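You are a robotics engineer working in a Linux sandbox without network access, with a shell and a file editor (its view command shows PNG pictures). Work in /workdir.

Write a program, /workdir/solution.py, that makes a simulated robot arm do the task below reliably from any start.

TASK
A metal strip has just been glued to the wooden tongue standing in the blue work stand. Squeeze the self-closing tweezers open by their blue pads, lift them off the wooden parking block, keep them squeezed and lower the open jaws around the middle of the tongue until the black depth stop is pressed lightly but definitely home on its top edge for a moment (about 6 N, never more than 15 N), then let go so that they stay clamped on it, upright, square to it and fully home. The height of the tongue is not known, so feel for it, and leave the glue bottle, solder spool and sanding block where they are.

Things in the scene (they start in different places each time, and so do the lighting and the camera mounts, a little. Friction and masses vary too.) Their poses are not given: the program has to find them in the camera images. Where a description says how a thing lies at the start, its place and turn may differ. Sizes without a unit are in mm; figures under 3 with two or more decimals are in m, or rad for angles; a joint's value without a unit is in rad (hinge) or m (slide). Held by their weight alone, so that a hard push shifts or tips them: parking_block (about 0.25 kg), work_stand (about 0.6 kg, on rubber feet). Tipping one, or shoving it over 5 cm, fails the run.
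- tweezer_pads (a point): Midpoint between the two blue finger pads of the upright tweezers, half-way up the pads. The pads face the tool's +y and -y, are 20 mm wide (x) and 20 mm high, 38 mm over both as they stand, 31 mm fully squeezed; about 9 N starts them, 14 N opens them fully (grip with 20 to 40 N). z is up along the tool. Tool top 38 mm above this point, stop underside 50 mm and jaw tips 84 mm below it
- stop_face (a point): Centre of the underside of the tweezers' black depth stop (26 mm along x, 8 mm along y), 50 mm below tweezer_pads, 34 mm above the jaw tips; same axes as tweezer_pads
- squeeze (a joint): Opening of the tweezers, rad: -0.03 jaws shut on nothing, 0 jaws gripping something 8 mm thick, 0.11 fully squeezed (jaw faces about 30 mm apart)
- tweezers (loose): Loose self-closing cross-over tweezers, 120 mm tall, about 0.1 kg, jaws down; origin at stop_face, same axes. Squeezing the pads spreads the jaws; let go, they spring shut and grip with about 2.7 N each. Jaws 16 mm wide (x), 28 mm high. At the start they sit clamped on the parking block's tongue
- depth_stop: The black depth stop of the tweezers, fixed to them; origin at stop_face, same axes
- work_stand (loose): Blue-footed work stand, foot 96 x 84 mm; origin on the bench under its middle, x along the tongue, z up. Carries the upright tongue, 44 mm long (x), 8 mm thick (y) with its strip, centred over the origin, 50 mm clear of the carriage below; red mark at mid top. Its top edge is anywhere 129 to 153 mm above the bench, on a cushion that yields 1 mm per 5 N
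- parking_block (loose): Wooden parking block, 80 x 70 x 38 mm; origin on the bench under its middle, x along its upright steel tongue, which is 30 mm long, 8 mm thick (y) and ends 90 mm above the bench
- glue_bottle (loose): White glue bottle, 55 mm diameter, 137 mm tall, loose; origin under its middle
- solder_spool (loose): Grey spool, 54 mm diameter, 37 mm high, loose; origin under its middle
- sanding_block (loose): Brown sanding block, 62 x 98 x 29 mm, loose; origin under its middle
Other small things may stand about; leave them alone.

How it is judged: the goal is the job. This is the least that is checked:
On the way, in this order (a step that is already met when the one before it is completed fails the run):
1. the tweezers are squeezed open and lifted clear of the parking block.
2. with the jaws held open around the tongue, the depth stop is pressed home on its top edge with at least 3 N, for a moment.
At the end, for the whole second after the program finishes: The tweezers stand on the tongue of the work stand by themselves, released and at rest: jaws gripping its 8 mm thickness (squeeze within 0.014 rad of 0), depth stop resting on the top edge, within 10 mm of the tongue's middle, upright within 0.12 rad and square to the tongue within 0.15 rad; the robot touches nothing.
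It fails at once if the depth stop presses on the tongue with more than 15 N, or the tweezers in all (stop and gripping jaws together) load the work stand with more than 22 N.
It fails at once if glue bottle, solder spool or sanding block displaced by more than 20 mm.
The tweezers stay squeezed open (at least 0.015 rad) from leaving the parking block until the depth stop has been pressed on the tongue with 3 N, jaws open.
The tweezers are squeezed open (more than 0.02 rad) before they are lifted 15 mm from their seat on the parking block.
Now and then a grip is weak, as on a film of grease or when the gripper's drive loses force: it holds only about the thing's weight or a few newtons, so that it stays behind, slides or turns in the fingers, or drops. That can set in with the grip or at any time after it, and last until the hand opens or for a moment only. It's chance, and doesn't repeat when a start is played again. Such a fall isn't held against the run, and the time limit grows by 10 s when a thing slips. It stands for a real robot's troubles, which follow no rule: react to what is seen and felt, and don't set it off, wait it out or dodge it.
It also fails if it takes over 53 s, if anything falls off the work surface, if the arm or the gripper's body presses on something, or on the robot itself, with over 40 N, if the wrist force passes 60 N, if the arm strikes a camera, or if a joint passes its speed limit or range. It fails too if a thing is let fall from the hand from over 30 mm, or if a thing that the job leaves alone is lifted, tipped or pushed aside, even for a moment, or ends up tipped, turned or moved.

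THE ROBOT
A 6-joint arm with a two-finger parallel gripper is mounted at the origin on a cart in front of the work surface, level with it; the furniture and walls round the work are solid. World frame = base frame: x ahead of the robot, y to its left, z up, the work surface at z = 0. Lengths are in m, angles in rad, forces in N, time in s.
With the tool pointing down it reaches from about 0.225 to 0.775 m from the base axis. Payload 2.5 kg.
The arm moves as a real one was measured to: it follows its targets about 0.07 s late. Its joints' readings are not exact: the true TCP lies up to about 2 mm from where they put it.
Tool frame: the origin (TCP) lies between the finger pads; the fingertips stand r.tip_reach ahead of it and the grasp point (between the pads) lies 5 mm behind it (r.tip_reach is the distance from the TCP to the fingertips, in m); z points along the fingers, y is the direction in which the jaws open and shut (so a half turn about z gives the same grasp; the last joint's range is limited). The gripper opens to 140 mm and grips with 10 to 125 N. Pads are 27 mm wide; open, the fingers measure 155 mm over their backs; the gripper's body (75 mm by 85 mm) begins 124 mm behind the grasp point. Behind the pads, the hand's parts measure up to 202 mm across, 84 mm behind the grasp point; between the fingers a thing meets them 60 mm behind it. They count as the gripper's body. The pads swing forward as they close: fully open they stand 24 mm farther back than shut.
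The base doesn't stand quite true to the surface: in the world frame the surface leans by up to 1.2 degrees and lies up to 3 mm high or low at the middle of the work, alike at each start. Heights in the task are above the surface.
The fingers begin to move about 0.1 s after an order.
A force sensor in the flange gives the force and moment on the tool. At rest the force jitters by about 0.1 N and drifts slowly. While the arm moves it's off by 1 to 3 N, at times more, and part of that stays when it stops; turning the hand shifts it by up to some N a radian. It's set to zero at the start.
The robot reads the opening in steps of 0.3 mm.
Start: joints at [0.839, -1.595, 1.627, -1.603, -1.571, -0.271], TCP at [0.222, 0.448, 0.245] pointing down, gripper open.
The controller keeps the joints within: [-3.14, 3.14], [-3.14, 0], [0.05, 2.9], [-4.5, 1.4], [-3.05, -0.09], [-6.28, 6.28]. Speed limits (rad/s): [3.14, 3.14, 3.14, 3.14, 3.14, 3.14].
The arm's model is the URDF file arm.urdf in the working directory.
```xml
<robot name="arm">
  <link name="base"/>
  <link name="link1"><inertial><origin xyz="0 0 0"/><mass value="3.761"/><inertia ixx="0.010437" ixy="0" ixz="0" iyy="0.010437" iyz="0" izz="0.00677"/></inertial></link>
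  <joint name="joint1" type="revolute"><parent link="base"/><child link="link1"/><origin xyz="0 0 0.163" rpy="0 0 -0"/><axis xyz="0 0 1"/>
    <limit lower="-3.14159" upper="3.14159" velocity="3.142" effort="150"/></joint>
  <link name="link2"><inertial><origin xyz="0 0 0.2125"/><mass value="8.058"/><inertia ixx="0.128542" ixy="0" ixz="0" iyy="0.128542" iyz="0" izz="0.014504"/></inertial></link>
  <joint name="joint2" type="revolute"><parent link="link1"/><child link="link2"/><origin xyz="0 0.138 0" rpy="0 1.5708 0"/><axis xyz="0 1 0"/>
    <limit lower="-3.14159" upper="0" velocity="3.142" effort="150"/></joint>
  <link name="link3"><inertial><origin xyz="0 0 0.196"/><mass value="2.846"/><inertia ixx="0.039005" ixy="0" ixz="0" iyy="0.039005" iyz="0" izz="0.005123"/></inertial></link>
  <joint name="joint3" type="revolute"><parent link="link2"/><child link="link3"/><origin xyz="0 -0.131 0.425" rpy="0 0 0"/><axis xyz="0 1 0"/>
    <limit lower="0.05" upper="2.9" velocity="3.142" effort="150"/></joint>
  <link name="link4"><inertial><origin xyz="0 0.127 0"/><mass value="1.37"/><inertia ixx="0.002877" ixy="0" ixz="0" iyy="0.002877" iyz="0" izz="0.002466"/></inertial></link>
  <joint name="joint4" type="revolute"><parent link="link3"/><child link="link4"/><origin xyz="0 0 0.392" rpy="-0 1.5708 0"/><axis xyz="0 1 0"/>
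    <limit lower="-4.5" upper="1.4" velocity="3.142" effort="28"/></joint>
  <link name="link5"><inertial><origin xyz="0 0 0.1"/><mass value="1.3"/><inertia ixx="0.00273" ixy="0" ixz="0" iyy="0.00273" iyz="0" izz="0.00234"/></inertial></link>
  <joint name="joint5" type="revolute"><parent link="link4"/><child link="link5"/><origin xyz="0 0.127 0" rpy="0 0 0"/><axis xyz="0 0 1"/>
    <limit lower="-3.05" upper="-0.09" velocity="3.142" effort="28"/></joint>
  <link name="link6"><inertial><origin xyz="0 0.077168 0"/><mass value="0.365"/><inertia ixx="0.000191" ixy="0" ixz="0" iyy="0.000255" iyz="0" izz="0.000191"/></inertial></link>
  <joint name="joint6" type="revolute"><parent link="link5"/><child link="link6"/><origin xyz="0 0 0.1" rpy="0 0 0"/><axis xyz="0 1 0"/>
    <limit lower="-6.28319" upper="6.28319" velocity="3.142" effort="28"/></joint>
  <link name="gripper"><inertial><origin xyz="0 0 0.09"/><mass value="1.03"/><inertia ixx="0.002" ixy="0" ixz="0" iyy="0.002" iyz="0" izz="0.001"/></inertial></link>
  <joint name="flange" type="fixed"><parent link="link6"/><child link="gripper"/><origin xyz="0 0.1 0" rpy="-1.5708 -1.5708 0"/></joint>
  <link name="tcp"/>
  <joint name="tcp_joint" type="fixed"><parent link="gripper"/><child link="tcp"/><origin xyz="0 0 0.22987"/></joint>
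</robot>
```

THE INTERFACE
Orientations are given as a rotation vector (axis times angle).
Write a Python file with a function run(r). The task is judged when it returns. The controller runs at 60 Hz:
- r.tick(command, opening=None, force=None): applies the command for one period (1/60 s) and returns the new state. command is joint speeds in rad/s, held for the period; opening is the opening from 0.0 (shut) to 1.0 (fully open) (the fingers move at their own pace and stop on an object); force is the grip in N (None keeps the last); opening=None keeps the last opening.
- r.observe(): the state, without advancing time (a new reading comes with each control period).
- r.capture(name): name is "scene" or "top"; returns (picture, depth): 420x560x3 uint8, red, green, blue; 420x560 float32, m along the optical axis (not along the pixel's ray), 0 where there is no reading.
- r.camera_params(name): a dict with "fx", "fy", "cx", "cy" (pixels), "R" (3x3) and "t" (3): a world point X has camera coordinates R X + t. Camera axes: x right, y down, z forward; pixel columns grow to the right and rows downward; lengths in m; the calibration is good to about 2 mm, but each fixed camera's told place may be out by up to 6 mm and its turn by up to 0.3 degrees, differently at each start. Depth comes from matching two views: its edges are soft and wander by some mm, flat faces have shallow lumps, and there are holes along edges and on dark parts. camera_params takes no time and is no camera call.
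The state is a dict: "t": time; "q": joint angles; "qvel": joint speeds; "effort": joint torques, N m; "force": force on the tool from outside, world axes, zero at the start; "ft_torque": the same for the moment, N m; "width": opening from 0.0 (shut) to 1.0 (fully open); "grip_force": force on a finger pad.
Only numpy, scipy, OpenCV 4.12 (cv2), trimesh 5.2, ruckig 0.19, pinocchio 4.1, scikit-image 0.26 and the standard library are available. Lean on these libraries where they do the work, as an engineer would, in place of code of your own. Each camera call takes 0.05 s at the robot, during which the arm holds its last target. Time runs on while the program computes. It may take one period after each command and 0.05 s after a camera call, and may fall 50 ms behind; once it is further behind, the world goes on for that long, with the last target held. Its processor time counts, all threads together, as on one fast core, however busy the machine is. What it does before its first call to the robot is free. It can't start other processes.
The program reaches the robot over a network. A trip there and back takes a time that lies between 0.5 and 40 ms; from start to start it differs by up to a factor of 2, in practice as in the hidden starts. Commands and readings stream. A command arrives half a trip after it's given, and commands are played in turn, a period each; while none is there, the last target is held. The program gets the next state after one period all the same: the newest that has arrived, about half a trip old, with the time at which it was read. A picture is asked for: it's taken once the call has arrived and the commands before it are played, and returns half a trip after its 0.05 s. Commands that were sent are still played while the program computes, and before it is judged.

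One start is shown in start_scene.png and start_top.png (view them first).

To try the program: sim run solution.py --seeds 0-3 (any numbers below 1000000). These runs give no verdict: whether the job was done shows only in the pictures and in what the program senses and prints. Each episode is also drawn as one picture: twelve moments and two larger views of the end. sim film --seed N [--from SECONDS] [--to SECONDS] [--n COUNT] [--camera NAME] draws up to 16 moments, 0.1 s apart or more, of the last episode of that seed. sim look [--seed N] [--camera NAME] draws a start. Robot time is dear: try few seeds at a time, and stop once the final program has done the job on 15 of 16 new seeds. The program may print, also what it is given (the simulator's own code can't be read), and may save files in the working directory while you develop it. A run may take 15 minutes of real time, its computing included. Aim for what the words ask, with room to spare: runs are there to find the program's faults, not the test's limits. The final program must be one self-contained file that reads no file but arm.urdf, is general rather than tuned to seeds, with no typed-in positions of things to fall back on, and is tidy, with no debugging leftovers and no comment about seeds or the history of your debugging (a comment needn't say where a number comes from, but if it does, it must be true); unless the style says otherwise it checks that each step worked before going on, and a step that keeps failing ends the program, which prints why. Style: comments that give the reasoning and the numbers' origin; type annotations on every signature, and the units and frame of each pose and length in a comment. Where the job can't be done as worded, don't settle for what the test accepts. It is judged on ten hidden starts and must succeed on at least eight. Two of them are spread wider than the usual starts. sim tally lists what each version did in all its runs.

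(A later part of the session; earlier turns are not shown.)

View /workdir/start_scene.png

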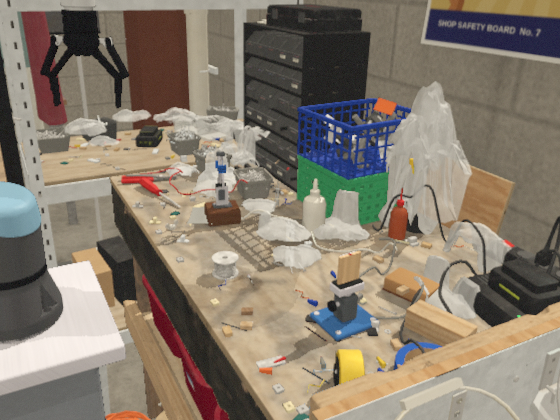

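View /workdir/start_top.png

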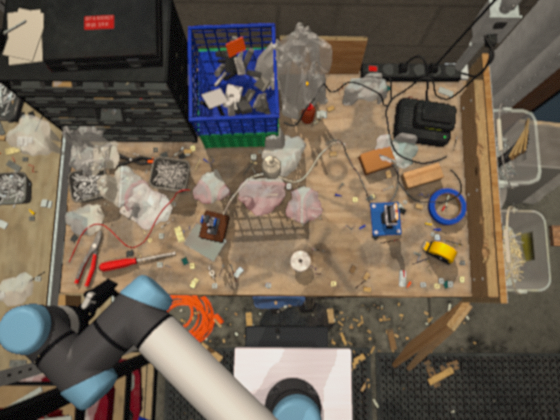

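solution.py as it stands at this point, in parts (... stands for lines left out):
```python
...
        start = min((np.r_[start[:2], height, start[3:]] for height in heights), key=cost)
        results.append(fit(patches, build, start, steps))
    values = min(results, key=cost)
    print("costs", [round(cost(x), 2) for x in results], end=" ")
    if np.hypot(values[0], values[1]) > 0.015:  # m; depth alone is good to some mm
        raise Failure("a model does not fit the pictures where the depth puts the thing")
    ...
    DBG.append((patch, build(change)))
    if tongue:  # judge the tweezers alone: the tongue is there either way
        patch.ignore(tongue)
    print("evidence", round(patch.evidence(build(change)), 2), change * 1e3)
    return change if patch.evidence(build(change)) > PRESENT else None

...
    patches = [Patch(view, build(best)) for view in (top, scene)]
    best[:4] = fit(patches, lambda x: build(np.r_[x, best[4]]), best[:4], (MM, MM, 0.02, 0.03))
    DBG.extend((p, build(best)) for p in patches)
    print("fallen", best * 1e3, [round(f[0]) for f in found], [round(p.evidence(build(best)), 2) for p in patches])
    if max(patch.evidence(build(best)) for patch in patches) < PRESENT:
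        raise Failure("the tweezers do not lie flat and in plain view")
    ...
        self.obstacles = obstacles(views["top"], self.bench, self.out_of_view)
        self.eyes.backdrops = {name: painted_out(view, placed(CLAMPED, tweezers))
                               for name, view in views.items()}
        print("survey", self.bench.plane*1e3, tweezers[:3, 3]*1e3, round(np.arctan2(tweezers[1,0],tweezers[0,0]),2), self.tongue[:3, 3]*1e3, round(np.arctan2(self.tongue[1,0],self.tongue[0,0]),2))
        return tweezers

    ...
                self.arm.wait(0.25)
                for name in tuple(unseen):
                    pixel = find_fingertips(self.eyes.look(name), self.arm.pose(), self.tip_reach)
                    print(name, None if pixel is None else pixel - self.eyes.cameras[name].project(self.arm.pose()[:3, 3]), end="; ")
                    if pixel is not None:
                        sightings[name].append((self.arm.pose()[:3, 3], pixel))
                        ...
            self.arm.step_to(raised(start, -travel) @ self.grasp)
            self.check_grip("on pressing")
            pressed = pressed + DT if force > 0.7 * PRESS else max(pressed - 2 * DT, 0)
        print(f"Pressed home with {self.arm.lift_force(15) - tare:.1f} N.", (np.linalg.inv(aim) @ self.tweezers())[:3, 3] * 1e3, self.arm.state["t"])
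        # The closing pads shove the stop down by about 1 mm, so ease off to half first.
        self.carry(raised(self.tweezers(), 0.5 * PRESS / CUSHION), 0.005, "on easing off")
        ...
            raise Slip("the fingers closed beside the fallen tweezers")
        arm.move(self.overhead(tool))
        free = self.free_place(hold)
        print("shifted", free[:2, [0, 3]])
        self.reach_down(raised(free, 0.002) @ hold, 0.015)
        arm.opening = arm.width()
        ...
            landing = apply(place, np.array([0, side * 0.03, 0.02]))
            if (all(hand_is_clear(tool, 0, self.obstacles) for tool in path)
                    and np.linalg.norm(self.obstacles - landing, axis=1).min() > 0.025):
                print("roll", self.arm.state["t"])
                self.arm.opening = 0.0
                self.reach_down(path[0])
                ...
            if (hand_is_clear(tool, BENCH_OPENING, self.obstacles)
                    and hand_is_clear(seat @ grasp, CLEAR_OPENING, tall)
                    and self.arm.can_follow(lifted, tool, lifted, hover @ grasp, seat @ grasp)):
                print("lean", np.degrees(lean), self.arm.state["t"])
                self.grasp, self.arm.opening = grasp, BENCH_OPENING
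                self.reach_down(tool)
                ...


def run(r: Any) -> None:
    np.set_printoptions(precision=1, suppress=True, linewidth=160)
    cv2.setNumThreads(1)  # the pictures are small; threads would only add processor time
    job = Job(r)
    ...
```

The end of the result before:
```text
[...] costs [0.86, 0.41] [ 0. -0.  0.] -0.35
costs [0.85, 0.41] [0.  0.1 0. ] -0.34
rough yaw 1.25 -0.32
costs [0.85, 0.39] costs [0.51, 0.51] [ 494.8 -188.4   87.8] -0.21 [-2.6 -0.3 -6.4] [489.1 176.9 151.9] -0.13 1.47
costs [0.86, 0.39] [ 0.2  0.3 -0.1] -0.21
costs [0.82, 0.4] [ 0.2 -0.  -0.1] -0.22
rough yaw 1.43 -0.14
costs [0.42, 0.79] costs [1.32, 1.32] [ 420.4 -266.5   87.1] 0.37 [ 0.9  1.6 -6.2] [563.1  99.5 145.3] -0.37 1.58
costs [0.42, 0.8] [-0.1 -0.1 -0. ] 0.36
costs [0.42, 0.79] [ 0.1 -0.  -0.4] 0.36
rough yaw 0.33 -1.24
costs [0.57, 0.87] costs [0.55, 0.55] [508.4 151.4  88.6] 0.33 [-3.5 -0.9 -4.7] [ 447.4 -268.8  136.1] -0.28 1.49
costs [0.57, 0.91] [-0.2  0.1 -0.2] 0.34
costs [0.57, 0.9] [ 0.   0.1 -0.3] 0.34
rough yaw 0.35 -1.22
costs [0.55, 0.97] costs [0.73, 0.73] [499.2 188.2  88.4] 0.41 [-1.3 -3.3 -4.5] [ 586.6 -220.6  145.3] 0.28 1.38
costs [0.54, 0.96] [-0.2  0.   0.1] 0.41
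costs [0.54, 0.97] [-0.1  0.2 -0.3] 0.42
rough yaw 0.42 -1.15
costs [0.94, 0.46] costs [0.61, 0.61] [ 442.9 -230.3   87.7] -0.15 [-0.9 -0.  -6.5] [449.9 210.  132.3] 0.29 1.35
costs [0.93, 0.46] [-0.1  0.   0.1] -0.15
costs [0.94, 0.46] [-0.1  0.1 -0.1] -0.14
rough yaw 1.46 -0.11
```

```bash
cd /workdir; python3 - <<'E'
import re
s=open('dev/part_vision.py').read()+open('dev/part_job.py').read()
out=[]
for l in s.split('\n'):
    t=l.strip()
    if t=='DBG = []': out.append('');continue
    if t.startswith(('DBG.','print("costs"','print("evidence"','print("fallen"','print("survey"','print(name,','print("lean"','print("roll"','print("shifted"','np.set_printoptions')): continue
    out.append(l)
s='\n'.join(out)
s=s.replace(''' N.", (np.linalg.inv(aim) @ self.tweezers())[:3, 3] * 1e3, self.arm.state["t"])''',''' N.")''')
open('solution.py','w').write(s)
E
awk 'length>100{print FILENAME": "FNR": "length}' solution.py | wc -l; sed -n '375,$p' solution.py | head -c 29000
```

```bash
cd /workdir; sed -n '/def tweezers(self)/,$p' solution.py; awk 'length>100{print FNR": "$0}' solution.py
```

```text
13
# ----------------------------------------------------------------------------- finding things

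PRESENT = 0.9  # evidence; tweezers that were there scored 1.3 or more, empty seats under 0.6


@dataclass(frozen=True)
class Bench:
    plane: Array  # its z is plane @ (x, y, 1); m, world

    def height_of(self, points: Array) -> Array:
        """Height (m) of world points above the bench."""
        return points[..., 2] - points[..., :2] @ self.plane[:2] - self.plane[2]

    def upright(self, xy: Array, height: float, yaw: float) -> Array:
        """Pose square to the bench at world xy (m), height (m) above it, turned by yaw (rad)."""
        position = (*xy, xy @ self.plane[:2] + self.plane[2] + height)
        return frame(position, (self.plane[1], -self.plane[0], 0)) @ frame(turn=(0, 0, yaw))


def within_reach(points: Array) -> Array:
    """Which world points (m) the arm can get above."""
    radius = np.hypot(points[..., 0], points[..., 1])
    return (radius > REACH[0]) & (radius < REACH[1])


def find_bench(top: View) -> Bench:
    """Plane through the points near world z = 0, with the clutter trimmed off step by step."""
    cloud = top.camera.cloud(top.depth)
    points = cloud[within_reach(cloud) & (np.abs(cloud[..., 2]) < 0.03)][::7]
    design = np.c_[points[:, :2], np.ones(len(points))]
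    keep = np.ones(len(points), bool)
    for tolerance in (0.012, 0.008, 0.005, 0.004, 0.004):  # m; the depth noise is about 3 mm
        plane = np.linalg.lstsq(design[keep], points[keep, 2], rcond=None)[0]
        keep = np.abs(design @ plane - points[:, 2]) < tolerance
    return Bench(plane)


def blue_pixels(view: View) -> Array:
    red, green, blue = view.colour.transpose(2, 0, 1)
    return (blue > 1.3 * red + 5) & (blue > 1.1 * green)


def at_height(view: View, pixels: Array, bench: Bench, height: float) -> Array:
    """World xy (m) of the masked pixels, for things known to be height (m) above the bench."""
    eye = view.camera.pose[:3, 3]
    ahead = view.camera.cloud(np.ones_like(view.depth))[pixels]
    share = (bench.height_of(eye) - height) / (bench.height_of(eye) - bench.height_of(ahead))
    return (eye + (ahead - eye) * share[:, None])[:, :2]


def spot_things(top: View, bench: Bench) -> tuple[Array, Array]:
    """Rough poses of the parked tweezers (up to a quarter turn) and of the work tongue.

    Both are slender peaks in the height map: one over a brown block, one over a blue foot.
    """
    cloud = top.camera.cloud(top.depth)
    height = np.where(top.depth > 0, bench.height_of(cloud), 0)  # m
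    red, green, blue = top.colour.transpose(2, 0, 1)
    is_foot = blue_pixels(top) & (np.abs(height - 0.01) < 0.015)
    is_block = (red > 1.4 * green) & (green > blue) & (np.abs(height - 0.04) < 0.012)
    smooth = ndimage.gaussian_filter(height, 1.0)
    peaks = (smooth == ndimage.maximum_filter(smooth, 17)) & (smooth > 0.105) & (smooth < 0.2)
    tweezers, tongues = [], []
    for row, column in np.argwhere(peaks & within_reach(cloud)):
        near = np.s_[max(row - 40, 0):row + 40, max(column - 40, 0):column + 40]
        xy = cloud[near][..., :2]
        crest = ((np.linalg.norm(xy - cloud[row, column, :2], axis=2) < 0.045)
                 & (height[near] > smooth[row, column] - 0.018))
        if not 5 < crest.sum() < 200:  # px; a rim or a box is much larger than either crest
            continue
        middle = xy[crest].mean(0)
        along = np.linalg.eigh(np.cov(xy[crest].T))[1][:, -1]
        below = np.linalg.norm(xy - middle, axis=2) < 0.055
        top_edge = np.clip(height[near][crest].max(), TONGUE_LOW, TONGUE_HIGH)
        tongues.append(((is_foot[near] & below).sum(),
                        bench.upright(middle, top_edge, np.arctan2(along[1], along[0]))))
        block = xy[is_block[near] & (np.linalg.norm(xy - middle, axis=2) < 0.062)]
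        if len(block):
            centre, _, angle = cv2.minAreaRect((block / MM).astype(np.float32))
            tweezers.append((len(block), bench.upright((middle + np.multiply(centre, MM)) / 2,
                                                       PARKED_HEIGHT, np.radians(angle))))

    def best(candidates: list[tuple[int, Array]], name: str) -> Array:
        count, pose = max(candidates, key=lambda item: item[0], default=(0, None))
        if count < 80:  # px; a block or foot in plain view shows 300 or more
            raise Failure(f"cannot find {name}")
        return pose

    return best(tweezers, "the tweezers on their block"), best(tongues, "the work stand")


def fit_parked(views: Iterable[View], rough: Array) -> tuple[Array, Array]:
    """Poses of the parking tongue and of the tweezers on it, from a rough pose of the tweezers."""
    def poses(x: Array) -> tuple[Array, Array]:  # the tweezers may sit anywhere along the tongue
        return nudged(rough, x) @ frame((x[4], 0, 0)), nudged(rough, x)

    def build(x: Array) -> Model:
        seat, stop = poses(x)
        return placed(BLOCK + PARKING_TONGUE, seat) + placed(CLAMPED, stop)

    return poses(fit_upright(views, build, (0, np.pi / 2), np.arange(-14, 11, 2) * MM))


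def fit_tongue(views: Iterable[View], rough: Array, bench: Bench) -> Array:
    """Pose of the work tongue, from a rough one."""
    height = bench.height_of(rough[:3, 3])

    def build(x: Array) -> Model:  # the foot's z is a parameter of its own
        return (placed(CARRIAGE + WORK_TONGUE, nudged(rough, x))
                + placed(FOOT, raised(nudged(rough, x[[0, 1, 4, 3]]), -height)))

    heights = np.arange(TONGUE_LOW - 4 * MM, TONGUE_HIGH + 5 * MM, 2 * MM) - height
    return nudged(rough, fit_upright(views, build, (-0.08, 0.08), heights))


def find_fingertips(view: View, tool: Array, tip_reach: float) -> Array | None:
    """Pixel at which the TCP truly appears with the fingers shut; tool is its pose by the joints."""
    fingers = placed(fingers_model(tip_reach, 0), tool)
    patch = Patch(view, fingers, corners_of(fingers[:2]), margin=10)

    def shifted(offset: Array) -> Model:  # m, along the picture's axes
        return placed(fingers, frame(view.camera.pose[:3, :2] @ offset))

    changed = patch.picture[np.abs(patch.picture - patch.backdrop).mean(2) > COLOUR_TOLERANCE]
    if len(changed) < 30:  # px; the fingers cover well over 100
        return None
    patch.palette[1:, :3] = np.percentile(changed, 25, axis=0)  # darker than their shadow
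    # 6 mm and 0.3 degrees of camera error, with the arm's 2 mm, come to about 15 mm.
    offset = search(patch, shifted, *2 * [np.arange(-15, 16, 3) * MM])
    patch.ignore(shifted(offset)[4:])  # only the last 30 mm of the fingers are plain boxes
    offset = fit([patch], shifted, offset, (MM, MM))
    if patch.evidence(shifted(offset)) < PRESENT:
        return None
    return view.camera.project(tool[:3, 3] + view.camera.pose[:3, :2] @ offset)


def corrected(camera: Camera, points: Array, pixels: Array) -> Camera:
    """The most likely camera pose, given that world points (m) were seen at pixels."""
    # Half the stated bounds of 6 mm and 0.3 degrees serve as standard deviations.
    spread = np.repeat((0.003, np.radians(0.15)), 3)

    def moved(scaled: Array) -> Camera:
        return replace(camera, pose=camera.pose @ frame(*np.split(scaled * spread, 2)))

    def errors(scaled: Array) -> Array:  # a sighting is taken to be good to 0.3 px
        return np.r_[(moved(scaled).project(points) - pixels).ravel() / 0.3, scaled]

    return moved(optimize.least_squares(errors, np.zeros(6)).x)


def find_tweezers(view: View, expected: Array, model: Model, slides: Array, turns: Array,
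                  tongue: Model | None = None, fingers: Model | None = None) -> Array | None:
    """How the tweezers are displaced() from the expected pose; None if they are not there.

    The fingers or the tongue (world models) keep them in their x-z plane, so one view is enough.
    slides along z (m) and turns (rad) span the search.
    """
    def build(change: Array) -> Model:
        return placed(model, displaced(expected, change)) + (tongue or [])

    extremes = itertools.product([0], slides[[0, -1]], [turns[0], 0, turns[-1]])
    focus = np.concatenate([corners_of(build(change)) for change in extremes])
    # Where the depth shows something far behind them, a change is only the arm's shadow.
    farthest = apply(np.linalg.inv(view.camera.pose), focus)[:, 2].max() + 0.04
    far = ndimage.binary_erosion(view.depth > farthest, iterations=2)
    view = replace(view, backdrop=np.where(far[..., None], view.colour, view.backdrop))
    patch = Patch(view, build(np.zeros(3)), focus, margin=5)
    if fingers:
        patch.ignore(fingers)
    change = search(patch, build, [0], slides, turns)
    change = search(patch, build, np.arange(-8, 9, 2) * MM, change[1] + np.arange(-2, 3, 2) * MM,
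                    change[2] + np.arange(-3, 4) * 0.04)
    change = fit([patch], build, change, (MM, MM, 0.02))
    if tongue:  # judge the tweezers alone: the tongue is there either way
        patch.ignore(tongue)
    return change if patch.evidence(build(change)) > PRESENT else None


def lying(place: Array, on_pad: bool, slope: float = 0) -> Array:
    """Pose of tweezers lying at place: a pose on the bench under their pads, x towards their top.

    They lie on one pad (their y up), where the jaws may droop by slope (rad), or else on their
    side (x up), resting on the ends of the stop and the top.
    """
    pads = place @ frame((0, 0, 0.020 if on_pad else 0.012), (0, np.pi / 2 - slope, 0))
    return raised(pads @ frame(turn=(0, 0, np.pi / 2 if on_pad else np.pi)), -PADS_OVER_STOP)


def find_fallen(top: View, scene: View, bench: Bench) -> tuple[Array, bool]:
    """The place at which the tweezers are lying(), and whether on a pad."""
    def build(x: Array) -> Model:  # world x and y (m), heading and slope (rad), on a pad (0, 1)
        model = placed(SHUT, lying(bench.upright(x[:2], 0, x[2]), x[4] > 0.5, x[3]))
        return [part._replace(layer=round(part.corners[:, 2].mean() / MM)) for part in model]

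    # Their pads are blue where the backdrop was not; the two pads merge into one blob.
    fresh = blue_pixels(top) & (np.abs(top.colour - top.backdrop).mean(2) > COLOUR_TOLERANCE)
    fresh &= (top.depth == 0) | (bench.height_of(top.camera.cloud(top.depth)) < 0.07)
    blobs = ndimage.label(ndimage.binary_dilation(fresh, iterations=8))[0] * fresh
    sizes = np.bincount(blobs[fresh], minlength=1)
    found = []
    for blob in np.argsort(-sizes)[:3]:
        if sizes[blob] < 6:
            break
        x, y = at_height(top, blobs == blob, bench, 0.028).mean(0)
        around = np.array([(x - 0.09, y - 0.09, 0), (x + 0.09, y + 0.09, 0.04)])
        patch = Patch(top, SHUT, around)
        for on_pad in (0, 1):
            best = search(patch, build, [x], [y], np.arange(0, 2 * np.pi, 0.2), [0], [on_pad])
            best = search(patch, build, x + np.arange(-8, 9, 4) * MM, y + np.arange(-8, 9, 4) * MM,
                          best[2] + np.array([-0.1, 0, 0.1]), [0], [on_pad])
            gain = robust_cost((patch.backdrop - patch.picture)[patch.used])
            found.append((gain - robust_cost(patch.misfit(build(best))), best))
    if not found:
        raise Failure("the tweezers are on neither tongue and cannot be seen on the bench")
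    best = max(found, key=lambda item: item[0])[1]
    patches = [Patch(view, build(best)) for view in (top, scene)]
    best[:4] = fit(patches, lambda x: build(np.r_[x, best[4]]), best[:4], (MM, MM, 0.02, 0.03))
    if max(patch.evidence(build(best)) for patch in patches) < PRESENT:
        raise Failure("the tweezers do not lie flat and in plain view")
    return bench.upright(best[:2], 0, best[2]), best[4] > 0.5


def obstacles(top: View, bench: Bench, tool: Array) -> Array:
    """World points (m) that fill everything over 24 mm high, and mark where the bench ends.

    The arm itself, drawn back to the given tool pose, is left out.
    """
    cloud = top.camera.cloud(top.depth)
    height = np.where(top.depth > 0, bench.height_of(cloud), 0)
    is_arm = (height > 0.2) & (cloud[..., 0] < tool[0, 3] + 0.12)
    tall = ndimage.binary_opening(height > 0.024, np.ones((2, 2))) & ~is_arm
    points = [cloud[tall & (height > drop)] - (0, 0, drop) for drop in np.arange(0, 0.5, 0.02)]
    beyond = at_height(top, height < -0.05, bench, 0)
    points = np.concatenate([*points, np.c_[beyond, np.zeros(len(beyond))]])
    points = points[(np.hypot(points[:, 0], points[:, 1]) < 1.0) & (points[:, 0] > 0.2)]
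    cells = np.round(points / 0.005).astype(np.int64) @ (1 << 20, 1 << 10, 1)  # one point per 5 mm
    return points[np.unique(cells, return_index=True)[1]]


def hand_is_clear(tool: Array, opening: float, points: Array) -> bool:
    """Whether the hand at this pose and opening (m) misses the world points (m).

    As the obstacles are filled down to the bench, it then also misses them on its way down.
    """
    local = apply(np.linalg.inv(tool), points)
    across, behind = np.abs(local[:, :2]), -local[:, 2]
    # Half sizes in x and y and span behind the TCP (m), with about 5 mm to spare, for a hand at
    # most half open: fingertips, fingers, links, knuckles, and the body with the wrist.
    parts = ((0.018, opening / 2 + 0.012, -0.018, 0.015), (0.018, opening / 2 + 0.018, 0.015, 0.045),
             (0.024, opening / 3 + 0.048, 0.045, 0.085), (0.026, opening / 8 + 0.070, 0.085, 0.15),
             (0.048, 0.052, 0.12, 0.40))
    return not any(np.any((across < (x, y)).all(1) & (behind > start) & (behind < end))
                   for x, y, start, end in parts)


def painted_out(view: View, model: Model) -> Array:
    """The colour picture with the model's (world) pixels filled in from their surroundings."""
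    patch = Patch(view, model)
    mask = ndimage.binary_dilation(patch.cover(model) > 0.1).astype(np.uint8)
    colour = view.colour.copy()
    colour[patch.window] = cv2.inpaint(patch.picture.astype(np.uint8), mask, 2, cv2.INPAINT_TELEA)
    return colour


# --------------------------------------------------------------------------------------- arm

BRISK = 2.0  # m/s^2, with an empty hand
GENTLE = 0.6  # m/s^2, with the tweezers in hand: it adds only 6 % to their weight


def between(start: Array, end: Array, share: float) -> Array:
    """The pose a share of the way along the straight line and shortest turn from start to end."""
    pose = frame(turn=share * pin.log3(end[:3, :3] @ start[:3, :3].T)) @ start
    pose[:3, 3] = start[:3, 3] + share * (end[:3, 3] - start[:3, 3])
    return pose


class Arm:
    """Straight-line moves of the TCP, the gripper and the wrist force."""

    def __init__(self, robot: Any) -> None:
        self.robot = robot
        self.model = pin.buildModelFromUrdf("arm.urdf")
        self.data = self.model.createData()
        self.tcp = self.model.getFrameId("tcp")
        self.state = robot.observe()
        self.target = self.state["q"].copy()  # rad, the sum of the speeds commanded so far
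        self.opening = self.state["width"] * STROKE  # m, as last ordered
        self.lifts: deque[float] = deque([0.0], maxlen=30)  # N, latest upward wrist forces

    def _pose_at(self, joints: Array) -> Array:
        pin.framesForwardKinematics(self.model, self.data, joints)
        return self.data.oMf[self.tcp].homogeneous.copy()

    def pose(self) -> Array:
        """Tool pose by the joint readings."""
        return self._pose_at(self.state["q"])

    def goal(self) -> Array:
        """Tool pose as commanded; the arm follows about 0.1 s behind."""
        return self._pose_at(self.target)

    def width(self) -> float:
        """Distance between the finger pads, m."""
        return self.state["width"] * STROKE

    def lift_force(self, readings: int) -> float:
        """Upward force on the tool (N, not tared), averaged over the latest readings."""
        return float(np.mean(list(self.lifts)[-readings:]))

    def _tick(self, joints: Array, force: float | None = None) -> None:
        self.state = self.robot.tick((joints - self.target) / DT, self.opening / STROKE, force)
        self.target = joints
        self.lifts.append(self.state["force"][2])

    def _solve(self, pose: Array, joints: Array) -> Array:
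        """Joints (rad) for a tool pose, by Newton steps from joints that are close to it."""
        for _ in range(3):
            now = self._pose_at(joints)
            error = np.r_[pose[:3, 3] - now[:3, 3], pin.log3(pose[:3, :3] @ now[:3, :3].T)]
            jacobian = pin.computeFrameJacobian(self.model, self.data, joints, self.tcp,
                                                pin.LOCAL_WORLD_ALIGNED)
            joints = joints + np.linalg.solve(jacobian, error)
        return joints

    def _in_range(self, joints: Array, margin: float) -> bool:
        """Whether all joints are at least margin (rad) inside their limits."""
        return bool(np.all(joints > self.model.lowerPositionLimit + margin)
                    and np.all(joints < self.model.upperPositionLimit - margin))

    def can_follow(self, *poses: Array) -> bool:
        """Whether straight moves through the tool poses keep the joints at ease.

        0.25 rad short of its limit, the elbow still keeps the wrist clear of the shoulder.
        """
        joints = self.target
        for start, end in itertools.pairwise((self.goal(), *poses)):
            for share in np.linspace(0, 1, 40):
                previous, joints = joints, self._solve(between(start, end, share), joints)
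                if not self._in_range(joints, 0.25) or np.abs(joints - previous).max() > 0.2:
                    return False
        return True

    def step_to(self, pose: Array) -> None:
        """Command a nearby tool pose for one period."""
        joints = self._solve(pose, self.target)
        too_fast = np.any(np.abs(joints - self.target) > 0.9 * self.model.velocityLimit * DT)
        if too_fast or not self._in_range(joints, 0.02):
            raise Failure("the move would take a joint past its range or speed")
        self._tick(joints)

    def wait(self, duration: float) -> None:
        for _ in range(round(duration / DT)):
            self._tick(self.target)

    def move(self, pose: Array, speed: float = 0.5, acceleration: float = BRISK,
             stop: Callable[[], bool] | None = None) -> bool:
        """Move the tool straight to pose within speed (m/s) and acceleration (m/s^2).

        Returns False if stop() cut the move short.
        """
        start = self.goal()
        shift = pose[:3, 3] - start[:3, 3]
        turn = pin.log3(pose[:3, :3] @ start[:3, :3].T)
        # One rad counts as 0.35 m, which keeps the wrist well under its speed limit.
        length = max(np.linalg.norm(shift), 0.35 * np.linalg.norm(turn), 1e-6)
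        request, path = ruckig.InputParameter(1), ruckig.Trajectory(1)
        request.target_position = [length]
        request.max_velocity, request.max_acceleration = [speed], [acceleration]
        request.max_jerk = [acceleration / 0.15]  # full acceleration builds up over 0.15 s
        ruckig.Ruckig(1).calculate(request, path)
        for time in np.arange(DT, path.duration + DT, DT):
            travelled = path.at_time(min(time, path.duration))[0][0]
            self.step_to(between(start, pose, travelled / length))
            if stop is not None and stop():
                return False
        return True

    def ramp_fingers(self, opening: float, speed: float, force: float | None = None) -> None:
        """Order the fingers to opening (m) gradually, at speed (m/s), with a grip force (N)."""
        count = int(abs(opening - self.opening) / speed / DT) + 2
        for self.opening in np.linspace(self.opening, opening, count):
            self._tick(self.target, force)


class Eyes:
    """The two fixed cameras, with their poses as best known."""

    def __init__(self, robot: Any) -> None:
        self.robot = robot
        self.cameras: dict[str, Camera] = {}
        for name, blur in BLUR.items():
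            told = robot.camera_params(name)
            world_to_camera = np.eye(4)
            world_to_camera[:3, :3], world_to_camera[:3, 3] = told["R"], told["t"]
            self.cameras[name] = Camera(np.array([told["fx"], told["fy"]]),
                                        np.array([told["cx"], told["cy"]]),
                                        np.linalg.inv(world_to_camera), blur)
        self.backdrops: dict[str, Array] = {}

    def look(self, name: str, count: int = 1) -> View:
        """The average of count pictures from one camera."""
        colours, depths = map(np.array, zip(*(self.robot.capture(name) for _ in range(count))))
        depth = depths.sum(0) / np.maximum((depths > 0).sum(0), 1)
        return View(self.cameras[name], colours.mean(0, dtype=np.float32), depth,
                    self.backdrops.get(name))


# --------------------------------------------------------------------------------------- job

# Tool pose in the tweezers' frame. The TCP is 8 mm under the pads' middle: the grasp point then
# is on the pads, and the fingertips stay clear of the legs, which spread lower down.
GRASP = frame((0, 0, PADS_OVER_STOP - 0.008)) @ POINTING_DOWN
GRIP_FORCE = 35.0  # N, within the 20 to 40 asked for
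CLEAR_OPENING = 0.065  # m; 13 mm beside each relaxed pad
BENCH_OPENING = 0.056  # m; on the cluttered bench, 8 mm beside each pad of shut tweezers
# Height of the stop above the bench while carried, m: the jaws clear the highest tongue, and so
# the bottle, by 35 mm, which is as far as the tweezers can slide before they drop.
CARRY_HEIGHT = TONGUE_HIGH + TIPS_UNDER_STOP + 0.035
ATTEMPTS = 4


class Job:
    def __init__(self, robot: Any) -> None:
        self.arm, self.eyes, self.tip_reach = Arm(robot), Eyes(robot), robot.tip_reach
        self.grasp = GRASP  # tool pose in the tweezers' frame, as best known
        self.out_of_view = self.arm.pose()  # the starting pose, from which the backdrops stem
        # The rest is set by survey().
        self.bench = Bench(np.zeros(3))
        self.parking_tongue, self.tongue = np.eye(4), np.eye(4)  # poses
        self.obstacles = np.empty((0, 3))  # m, world

    # -- looking

    def survey(self) -> Array:
        """Correct the cameras and locate everything. Returns the pose of the parked tweezers."""
        views = {name: self.eyes.look(name, count=2) for name in BLUR}
        self.eyes.backdrops = {name: view.colour for name, view in views.items()}
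        self.correct_cameras(views, spot_things(views["top"], find_bench(views["top"])))
        views = {name: replace(view, camera=self.eyes.cameras[name]) for name, view in views.items()}
        bench = find_bench(views["top"])
        rough_tweezers, rough_tongue = spot_things(views["top"], bench)
        self.parking_tongue, tweezers = fit_parked(views.values(), rough_tweezers)
        # Depth gives the bench's lean well, but the parking block gives its height better.
        self.bench = Bench(bench.plane + (0, 0, bench.height_of(tweezers[:3, 3]) - PARKED_HEIGHT))
        self.tongue = fit_tongue(views.values(), rough_tongue, self.bench)
        self.obstacles = obstacles(views["top"], self.bench, self.out_of_view)
        self.eyes.backdrops = {name: painted_out(view, placed(CLAMPED, tweezers))
                               for name, view in views.items()}
        return tweezers

    def correct_cameras(self, views: dict[str, View], things: Sequence[Array]) -> None:
        """Show both cameras the shut fingertips near each thing (a pose), and correct them."""
        sightings: dict[str, list[tuple[Array, Array]]] = {name: [] for name in views}
        self.arm.opening = 0.0
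        here = self.arm.pose()[:3, 3]
        for thing in sorted(things, key=lambda pose: np.linalg.norm(pose[:3, 3] - here)):
            unseen = list(views)
            for pose in showing_poses(views, thing[:2, 3])[:3]:
                self.arm.move(pose)
                self.arm.wait(0.25)
                for name in tuple(unseen):
                    pixel = find_fingertips(self.eyes.look(name), self.arm.pose(), self.tip_reach)
                    if pixel is not None:
                        sightings[name].append((self.arm.pose()[:3, 3], pixel))
                        unseen.remove(name)
                if not unseen:
                    break
        for name, seen in sightings.items():
            if not seen:
                raise Failure(f"the {name} camera does not see the fingertips")
            self.eyes.cameras[name] = corrected(self.eyes.cameras[name], *map(np.array, zip(*seen)))

    def faces_camera(self, pose: Array) -> float:
        """Cosine between the pose's y and the level line of sight; near 0 it is seen edge on."""
        sight = pose[:2, 3] - self.eyes.cameras["scene"].pose[:2, 3]
        return abs(pose[:2, 1] @ sight) / np.linalg.norm(sight)

    def look_in_hand(self) -> None:
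        """See whether the tweezers have slid or turned in the fingers, and allow for it."""
        self.arm.wait(0.2)
        tool = self.arm.pose()
        expected = tool @ np.linalg.inv(self.grasp)
        fingers = placed(fingers_model(self.tip_reach, PADS_SQUEEZED), tool)
        change = find_tweezers(self.eyes.look("scene"), expected, SQUEEZED,
                               np.arange(-32, 21, 4) * MM, np.arange(-6, 7) * 0.08, fingers=fingers)
        self.check_grip("above the tongue")
        if change is None:
            print("The tweezers are felt in the hand but not seen; going on by feel.")
            return
        seen = displaced(np.eye(4), change)  # in the expected frame
        if abs(change[2]) < 0.07:  # rad; within the scatter of the measurement, so no turn
            seen = frame(seen[:3, 3])
        self.grasp = np.linalg.inv(seen) @ self.grasp

    def look_on(self, seat: Array, tongue: Model) -> Array | None:
        """How the released tweezers are displaced() from the seat (a tongue's pose), if there."""
        turns = np.arange(-4, 5) * 0.08 if self.faces_camera(seat) > 0.4 else np.zeros(1)
        return find_tweezers(self.eyes.look("scene"), seat, CLAMPED, np.arange(-4, 29, 4) * MM,
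                             turns, tongue=placed(tongue, seat))

    # -- handling

    def tweezers(self) -> Array:
        """Commanded pose of the tweezers in the hand."""
        return self.arm.goal() @ np.linalg.inv(self.grasp)

    def above(self, pose: Array, height: float) -> Array:
        """The pose, moved along its z to height (m) above the bench."""
        return raised(pose, height - self.bench.height_of(pose[:3, 3]))

    def squeezing(self) -> bool:
        """Whether the fingers are on the pads with the jaws open."""
        return abs(self.arm.width() - PADS_SQUEEZED) < 0.003 and self.arm.state["grip_force"] > 9

    def check_grip(self, when: str) -> None:
        if not self.squeezing():
            raise Slip(f"grip lost {when} ({self.arm.width() / MM:.0f} mm, "
                       f"{self.arm.state['grip_force']:.0f} N)")

    def carry(self, pose: Array, speed: float, when: str, limit: float = np.inf) -> bool:
        """Take the tweezers to pose at speed (m/s). False if pushed back by over limit (N)."""
        tare = self.arm.lift_force(10)

        def trouble() -> bool:
            return not self.squeezing() or self.arm.lift_force(3) - tare > limit

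        # Fast moves are in free air, where a sudden halt would only shake a weak grip loose.
        arrived = self.arm.move(pose @ self.grasp, speed, GENTLE, trouble if speed < 0.2 else None)
        self.check_grip(when)
        return arrived

    def move_guarded(self, tool: Array, speed: float) -> bool:
        """Move to the tool pose at speed (m/s). False if the hand meets something from below."""
        self.arm.wait(0.15)
        tare = self.arm.lift_force(5)
        # The wrist force is up to 3 N off while moving, so only 6 N counts as a touch.
        return self.arm.move(tool, speed, GENTLE, lambda: self.arm.lift_force(3) - tare > 6)

    def squeeze(self) -> None:
        """Close on the pads, slowly, so that the first finger to touch rocks nothing."""
        self.arm.wait(0.1)
        self.arm.ramp_fingers(0.044, 0.1, GRIP_FORCE)
        self.arm.ramp_fingers(0.023, 0.03)
        self.arm.wait(0.25)
        self.check_grip("on squeezing")

    def pick(self, tweezers: Array) -> None:
        """Squeeze the tweezers that stand at the given pose, and lift them to carrying height."""
        self.grasp, self.arm.opening = GRASP, CLEAR_OPENING
        tweezers = turned_towards(tweezers, self.tweezers())
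        self.arm.move(raised(tweezers, 0.08) @ GRASP)  # fingertips 20 mm over their top
        if not self.move_guarded(tweezers @ GRASP, 0.1):
            raise Slip("the fingers met something on the way down to the pads")
        self.squeeze()
        self.carry(self.above(tweezers, CARRY_HEIGHT), 0.12, "on lifting")

    def lower_around_tongue(self) -> Array:
        """Bring the op
```

```text
    def tweezers(self) -> Array:
        """Commanded pose of the tweezers in the hand."""
        return self.arm.goal() @ np.linalg.inv(self.grasp)

    def above(self, pose: Array, height: float) -> Array:
        """The pose, moved along its z to height (m) above the bench."""
        return raised(pose, height - self.bench.height_of(pose[:3, 3]))

    def squeezing(self) -> bool:
        """Whether the fingers are on the pads with the jaws open."""
        return abs(self.arm.width() - PADS_SQUEEZED) < 0.003 and self.arm.state["grip_force"] > 9

    def check_grip(self, when: str) -> None:
        if not self.squeezing():
            raise Slip(f"grip lost {when} ({self.arm.width() / MM:.0f} mm, "
                       f"{self.arm.state['grip_force']:.0f} N)")

    def carry(self, pose: Array, speed: float, when: str, limit: float = np.inf) -> bool:
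        """Take the tweezers to pose at speed (m/s). False if pushed back by over limit (N)."""
        tare = self.arm.lift_force(10)

        def trouble() -> bool:
            return not self.squeezing() or self.arm.lift_force(3) - tare > limit

        # Fast moves are in free air, where a sudden halt would only shake a weak grip loose.
        arrived = self.arm.move(pose @ self.grasp, speed, GENTLE, trouble if speed < 0.2 else None)
        self.check_grip(when)
        return arrived

    def move_guarded(self, tool: Array, speed: float) -> bool:
        """Move to the tool pose at speed (m/s). False if the hand meets something from below."""
        self.arm.wait(0.15)
        tare = self.arm.lift_force(5)
        # The wrist force is up to 3 N off while moving, so only 6 N counts as a touch.
        return self.arm.move(tool, speed, GENTLE, lambda: self.arm.lift_force(3) - tare > 6)

    def squeeze(self) -> None:
        """Close on the pads, slowly, so that the first finger to touch rocks nothing."""
        self.arm.wait(0.1)
        self.arm.ramp_fingers(0.044, 0.1, GRIP_FORCE)
        self.arm.ramp_fingers(0.023, 0.03)
        self.arm.wait(0.25)
        self.check_grip("on squeezing")

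    def pick(self, tweezers: Array) -> None:
        """Squeeze the tweezers that stand at the given pose, and lift them to carrying height."""
        self.grasp, self.arm.opening = GRASP, CLEAR_OPENING
        tweezers = turned_towards(tweezers, self.tweezers())
        self.arm.move(raised(tweezers, 0.08) @ GRASP)  # fingertips 20 mm over their top
        if not self.move_guarded(tweezers @ GRASP, 0.1):
            raise Slip("the fingers met something on the way down to the pads")
        self.squeeze()
        self.carry(self.above(tweezers, CARRY_HEIGHT), 0.12, "on lifting")

    def lower_around_tongue(self) -> Array:
        """Bring the open jaws around the tongue, the stop 8 mm short. Returns the aimed pose."""
        aim = turned_towards(self.tongue, self.tweezers())
        for _ in range(3):
            # Edge on, a turn in the fingers could not be seen: turn no further than needed.
            hover = self.above(aim, CARRY_HEIGHT)
            options = (hover @ frame(turn=(0, 0, yaw)) for yaw in (0, -0.3, 0.3, -0.6, 0.6, -0.9, 0.9))
            self.carry(next(p for p in options if self.faces_camera(p) > 0.7), 0.4, "on the way")
            self.look_in_hand()
            self.carry(self.above(aim, TONGUE_HIGH + TIPS_UNDER_STOP + 0.008), 0.15, "on lining up")
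            self.arm.wait(0.3)
            # The arm stops about 0.13 s after a touch; at 12 mm/s the cushion adds 8 N by then.
            if self.carry(raised(aim, 0.008), 0.012, "on lowering", limit=2.5):
                return aim
            print("Touched before the stop was near the tongue; backing off to look again.")
            self.carry(self.above(aim, CARRY_HEIGHT), 0.1, "on backing off")
        raise Failure("the jaws keep meeting something above the tongue")

    def press(self, aim: Array) -> bool:
        """Feel for the top edge along the aimed pose's z and press on it. False if that fails."""
        self.arm.wait(0.4)
        tare = self.arm.lift_force(15)
        start, travel, pressed = self.tweezers(), 0.0, 0.0  # pose, m, s
        while pressed < 1.0:
            force = self.arm.lift_force(3) - tare
            # 0.8 mm/s per N: 5 mm/s in free air; on the cushion the force closes in with a time
            # constant of 0.25 s, about twice the arm's lag, so that it hardly overshoots.
            travel += np.clip(0.0008 * (PRESS - force), -0.01, 0.005) * DT
            # In a weak grip the tweezers slide up until the hand backs them, which is with the
            # TCP 23 mm over the top edge. 10 mm lower, something else is wrong.
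            if apply(np.linalg.inv(aim), self.arm.goal()[:3, 3])[2] < 0.013:
                print(f"The stop cannot be pressed with more than {force:.1f} N.")
                return False
            self.arm.step_to(raised(start, -travel) @ self.grasp)
            self.check_grip("on pressing")
            pressed = pressed + DT if force > 0.7 * PRESS else max(pressed - 2 * DT, 0)
        print(f"Pressed home with {self.arm.lift_force(15) - tare:.1f} N.")
        # The closing pads shove the stop down by about 1 mm, so ease off to half first.
        self.carry(raised(self.tweezers(), 0.5 * PRESS / CUSHION), 0.005, "on easing off")
        return True

    def let_go(self) -> None:
        """Let the jaws close slowly, then take the hand straight up, clear of the tweezers."""
        arm = self.arm
        if arm.state["grip_force"] > 0.5:
            arm.opening = arm.width()
            arm.ramp_fingers(0.042, 0.02)
        arm.ramp_fingers(CLEAR_OPENING, 0.1)
        arm.wait(0.25)
        clear = self.bench.height_of(self.tongue[:3, 3]) + TOP_OVER_STOP + self.tip_reach + 0.035
        tool = arm.goal()
        rise = max(clear - self.bench.height_of(tool[:3, 3]), 0)
        arm.move(frame(rise * self.tongue[:3, 2]) @ tool, 0.25)
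        arm.wait(0.15)

    def seated_well(self, change: Array) -> bool:
        """Whether tweezers so displaced() on the tongue are home, central and upright."""
        stop = displaced(np.eye(4), change)[:3, 3]  # m, tongue frame
        edge_on = self.faces_camera(self.tongue) <= 0.4
        return stop[2] < 0.003 and (edge_on or (abs(stop[0]) < 0.007 and abs(change[2]) < 0.09))

    # -- recovering

    def overhead(self, tool: Array) -> Array:
        """The tool pose, lifted so far that tweezers in the hand clear everything on the bench."""
        return frame((0, 0, CARRY_HEIGHT + PADS_OVER_STOP - self.bench.height_of(tool[:3, 3]))) @ tool

    def reach_down(self, tool: Array, gap: float = 0.03, acceleration: float = BRISK) -> None:
        """Take the hand from above to a tool pose close to the bench, the last gap (m) by feel."""
        self.arm.move(self.overhead(tool), acceleration=acceleration)
        self.arm.move(frame((0, 0, gap)) @ tool, acceleration=acceleration)
        if not self.move_guarded(tool, 0.04):
            self.arm.move(frame((0, 0, 0.003)) @ self.arm.pose(), 0.04)

    def bench_grasp(self, place: Array, lean: float) -> Array:
        """Tool pose for tweezers lying() at place, leaning back over their top by lean (rad).

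        The lowest corner of the 27 mm wide fingers is 2 mm above the bench.
        """
        height = 0.002 + self.tip_reach * np.cos(lean) + 0.0135 * np.sin(lean)
        return place @ frame((0, 0, height), (0, lean, 0)) @ POINTING_DOWN

    def free_place(self, hold: Array) -> Array:
        """The nearest place with room to put the tweezers, roll them and lean over them.

        hold is the tool pose, in the place's frame, with which they will be put down.
        """
        here = self.overhead(self.arm.goal())
        spots = here[:2, 3] + 0.025 * np.array(list(itertools.product(range(-14, 15), repeat=2)))
        radius = np.linalg.norm(spots, axis=1)
        spots = spots[(radius > 0.38) & (radius < 0.65) & (spots[:, 0] > 0.3)]  # m; easy reach
        tree = spatial.KDTree(self.obstacles[:, :2])
        for xy in sorted(spots[tree.query(spots)[0] > 0.05], key=lambda xy: np.linalg.norm(xy - here[:2, 3])):
            for heading in np.radians((90, -90, 45, -45, 0)):  # top not towards the robot
                place = self.bench.upright(xy, 0, heading)
                tools = (place @ hold, turned_towards(self.bench_grasp(place, np.pi / 4), place @ hold))
                axis = apply(place, np.outer((-0.08, -0.04, 0, 0.03), (1, 0, 0)))
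                if (tree.query(axis[:, :2])[0].min() > 0.04
                        and all(hand_is_clear(tool, CLEAR_OPENING, self.obstacles) for tool in tools)
                        and self.arm.can_follow(self.overhead(tools[0]), *tools)):
                    return place
        raise Failure("there is no free place on the bench for the tweezers")

    def around_a_tongue(self) -> bool:
        """Whether the held tweezers would clamp on a tongue, 8 mm deep or more, if let go."""
        stops = (apply(np.linalg.inv(seat), self.tweezers()[:3, 3])
                 for seat in (self.parking_tongue, self.tongue))
        return any(np.hypot(x, y) < 0.015 and z < TIPS_UNDER_STOP - 0.008 for x, y, z in stops)

    def lay_down(self) -> None:
        """Lay tweezers that are held, but not held open, on their side on the bench.

        Their jaws come down first, at 45 degrees, and they pivot in the weak grip.
        """
        self.arm.move(self.overhead(self.arm.goal()), 0.1, GENTLE)
        hold = self.bench_grasp(frame((0, 0, 0.002)), np.pi / 4)
        self.reach_down(self.free_place(hold) @ hold, 0.08, GENTLE)

    def look_on_bench(self) -> tuple[Array, bool]:
        """Where the tweezers are lying(), and whether on a pad. Updates the surroundings."""
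        self.arm.move(self.out_of_view)
        self.arm.wait(0.2)
        top, scene = self.eyes.look("top", count=2), self.eyes.look("scene")
        place, on_pad = find_fallen(top, scene, self.bench)
        # They may have knocked the stand on their way down.
        self.tongue = fit_tongue([replace(view, backdrop=None) for view in (top, scene)],
                                 self.tongue, self.bench)
        points = obstacles(top, self.bench, self.out_of_view)
        x, y, z = apply(np.linalg.inv(place), points).T  # m; the tweezers are no obstacle
        self.obstacles = points[(np.abs(x + 0.02) > 0.065) | (np.abs(y) > 0.025) | (z > 0.05)]
        return place, on_pad

    def shift(self, place: Array, on_pad: bool) -> Array:
        """Carry the lying tweezers, as they lie, from place to a free place, which is returned."""
        arm = self.arm
        opening = BENCH_OPENING - 0.018 * on_pad  # on a pad they are 18 mm narrower
        for lean in np.radians((0, -15, 15, -30)):
            tool = turned_towards(self.bench_grasp(raised(place, 0.003), lean), arm.goal())
            if hand_is_clear(tool, opening, self.obstacles) and arm.can_follow(self.overhead(tool), tool):
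                break
        else:
            raise Failure("the hand cannot get at the fallen tweezers")
        hold = np.linalg.inv(place) @ tool  # tool pose in the place's frame
        arm.opening = opening
        self.reach_down(tool)
        arm.ramp_fingers(0.012, 0.06, GRIP_FORCE)
        arm.wait(0.2)
        if arm.state["grip_force"] < 9:
            raise Slip("the fingers closed beside the fallen tweezers")
        arm.move(self.overhead(tool))
        free = self.free_place(hold)
        self.reach_down(raised(free, 0.002) @ hold, 0.015)
        arm.opening = arm.width()
        arm.ramp_fingers(opening, 0.05)
        arm.wait(0.15)
        arm.move(self.overhead(arm.goal()))
        return free

    def roll_over(self, place: Array) -> bool:
        """Push tweezers that lie on a pad at place onto their side. False if there is no room."""
        for side in (1, -1):
            # The fingertips (y and z in m) start 10 mm short of the upper pad's edge and push it
            # past the tipping point. They rise as they go: their friction then lifts that edge,
            # where a level push would pin it down and only slide the tweezers along.
            path = [turned_towards(place @ frame((0, side * y, z + self.tip_reach)) @ POINTING_DOWN,
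                                   self.arm.goal())
                    for y, z in ((-0.027, 0.018), (-0.018, 0.018), (0.010, 0.036), (0.020, 0.036))]
            landing = apply(place, np.array([0, side * 0.03, 0.02]))
            if (all(hand_is_clear(tool, 0, self.obstacles) for tool in path)
                    and np.linalg.norm(self.obstacles - landing, axis=1).min() > 0.025):
                self.arm.opening = 0.0
                self.reach_down(path[0])
                for tool in path[1:]:
                    self.arm.move(tool, 0.06)
                self.arm.move(self.overhead(path[-1]))
                return True
        return False

    def pick_leaning(self, place: Array) -> bool:
        """Squeeze tweezers on their side at place and bring them upright over the tongue.

        What the hand does not lean here it must lean there, so 45 degrees is tried first.
        Returns False, without moving, if the hand has no room.
        """
        tall = self.obstacles[self.bench.height_of(self.obstacles) > TONGUE_HIGH + 0.01]
        options = itertools.product(np.radians((45, 35, 55, 25)), (np.eye(4), HALF_TURN),
                                    (self.tongue, self.tongue @ HALF_TURN))
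        for lean, flip, seat in options:
            tool = self.bench_grasp(place, lean) @ flip
            grasp = np.linalg.inv(lying(place, on_pad=False)) @ tool
            lifted, hover = self.overhead(tool), self.above(seat, CARRY_HEIGHT)
            if (hand_is_clear(tool, BENCH_OPENING, self.obstacles)
                    and hand_is_clear(seat @ grasp, CLEAR_OPENING, tall)
                    and self.arm.can_follow(lifted, tool, lifted, hover @ grasp, seat @ grasp)):
                self.grasp, self.arm.opening = grasp, BENCH_OPENING
                self.reach_down(tool)
                self.squeeze()
                self.carry(lifted @ np.linalg.inv(grasp), 0.3, "on lifting")
                self.carry(hover, 0.4, "on turning upright")
                return True
        return False

    def pick_from_bench(self) -> None:
        """Find the fallen tweezers, get them into a position to be picked, and pick them."""
        for _ in range(3):
            place, on_pad = self.look_on_bench()
            if on_pad:
                if not self.roll_over(place):
                    self.roll_over(self.shift(place, on_pad))
            elif self.pick_leaning(place) or self.pick_leaning(self.shift(place, on_pad)):
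                return
        raise Failure("the fallen tweezers cannot be brought into a position to be picked")

    # -- the whole

    def attempt(self, tweezers: Array | None) -> bool:
        """Pick the tweezers from their pose (None: from the bench) and press them home.

        Returns whether that worked. Either way they can be let go afterwards.
        """
        steps = [self.pick_from_bench if tweezers is None else lambda: self.pick(tweezers)]
        for _ in range(3):
            try:
                while steps:
                    steps.pop()()
                return self.press(self.lower_around_tongue())
            except Slip as slip:
                print(f"Slip at {self.arm.state['t']:.1f} s: {slip}.")
            self.arm.wait(0.4)  # the fingers settle on whatever is still between them
            if not self.squeezing():
                break
            steps = [lambda: self.carry(self.above(self.tweezers(), CARRY_HEIGHT), 0.12, "on lifting")]
        still_held = self.arm.width() > self.arm.opening + 0.004
        if still_held and not self.around_a_tongue() and self.bench.height_of(self.arm.goal()[:3, 3]) > 0.04:
            self.lay_down()
        return False

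    def transfer(self, parked: Array) -> None:
        """Do the job from the tweezers' pose, starting again wherever a slip leaves them."""
        tweezers: Array | None = parked
        for _ in range(ATTEMPTS):
            pressed = self.attempt(tweezers)
            self.let_go()
            if (change := self.look_on(self.tongue, WORK_TONGUE)) is not None:
                if pressed and self.seated_well(change):
                    print("The tweezers stand on the tongue.")
                    return
                if pressed and self.arm.state["t"] > TIME_LIMIT - 16:  # s; what a new try takes
                    raise Failure("the tweezers sit askew on the tongue, with no time to redo it")
                tweezers = displaced(self.tongue, change)
            elif (change := self.look_on(self.parking_tongue, PARKING_TONGUE)) is not None:
                tweezers = displaced(self.parking_tongue, change)
            else:
                tweezers = None
        raise Failure(f"the tweezers are not seated after {ATTEMPTS} attempts")


def showing_poses(views: dict[str, View], near: Array) -> list[Array]:
    """Tool poses, best first, that show the fingertips to both cameras near world xy (m).

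    The hand leans outwards so that the arm does not hide its tips from above, and these stay
    30 mm over the parked tweezers. A bright backdrop sets the black fingers off.
    """
    height, lean = 0.228, 0.6  # m in the world, rad
    cloud = views["top"].camera.cloud(views["top"].depth)[views["top"].depth > 0]
    tall = cloud[cloud[:, 2] > 0.2][::5, :2]

    def merit(xy: Array) -> float:
        brightness = []
        for view in views.values():
            pixel = view.camera.project(np.r_[xy, height])
            inside = np.all((pixel > 20) & (pixel < np.subtract(view.depth.shape[::-1], 20)))
            around = cv2.getRectSubPix(view.colour, (19, 19), tuple(pixel))
            brightness.append(np.percentile(around, 20) if inside else -np.inf)
        return min(*brightness, 110) - 200 * np.linalg.norm(xy - near)  # grey levels

    spots = [xy for xy in near + 0.03 * np.array(list(itertools.product(range(-4, 5), repeat=2)))
             if 0.45 < np.linalg.norm(xy) < 0.65  # any nearer, the leaning wrist folds the arm up
             and np.all(np.linalg.norm(tall - xy, axis=1) > 0.1)]
    return [frame((*xy, height), (0, 0, np.arctan2(xy[1], xy[0]))) @ frame(turn=(0, -lean, 0))
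            @ POINTING_DOWN for xy in sorted(spots, key=merit, reverse=True)]


def run(r: Any) -> None:
    cv2.setNumThreads(1)  # the pictures are small; threads would only add processor time
    job = Job(r)
    try:
        job.transfer(job.survey())
    except Failure as failure:
        print(f"Giving up: {failure}.")
113:                                          CORNERS[:, 1] * size[1] + np.take(y, end), np.take(z, end)])
206:     def __init__(self, view: View, model: Model, focus: Array | None = None, margin: int = 8) -> None:
491:     """Pixel at which the TCP truly appears with the fingers shut; tool is its pose by the joints."""
623:     parts = ((0.018, opening / 2 + 0.012, -0.018, 0.015), (0.018, opening / 2 + 0.018, 0.015, 0.045),
814:         views = {name: replace(view, camera=self.eyes.cameras[name]) for name, view in views.items()}
938:             options = (hover @ frame(turn=(0, 0, yaw)) for yaw in (0, -0.3, 0.3, -0.6, 0.6, -0.9, 0.9))
997:         return frame((0, 0, CARRY_HEIGHT + PADS_OVER_STOP - self.bench.height_of(tool[:3, 3]))) @ tool
1024:         for xy in sorted(spots[tree.query(spots)[0] > 0.05], key=lambda xy: np.linalg.norm(xy - here[:2, 3])):
1027:                 tools = (place @ hold, turned_towards(self.bench_grasp(place, np.pi / 4), place @ hold))
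1030:                         and all(hand_is_clear(tool, CLEAR_OPENING, self.obstacles) for tool in tools)
1070:             if hand_is_clear(tool, opening, self.obstacles) and arm.can_follow(self.overhead(tool), tool):
1163:             steps = [lambda: self.carry(self.above(self.tweezers(), CARRY_HEIGHT), 0.12, "on lifting")]
1165:         if still_held and not self.around_a_tongue() and self.bench.height_of(self.arm.goal()[:3, 3]) > 0.04:
```

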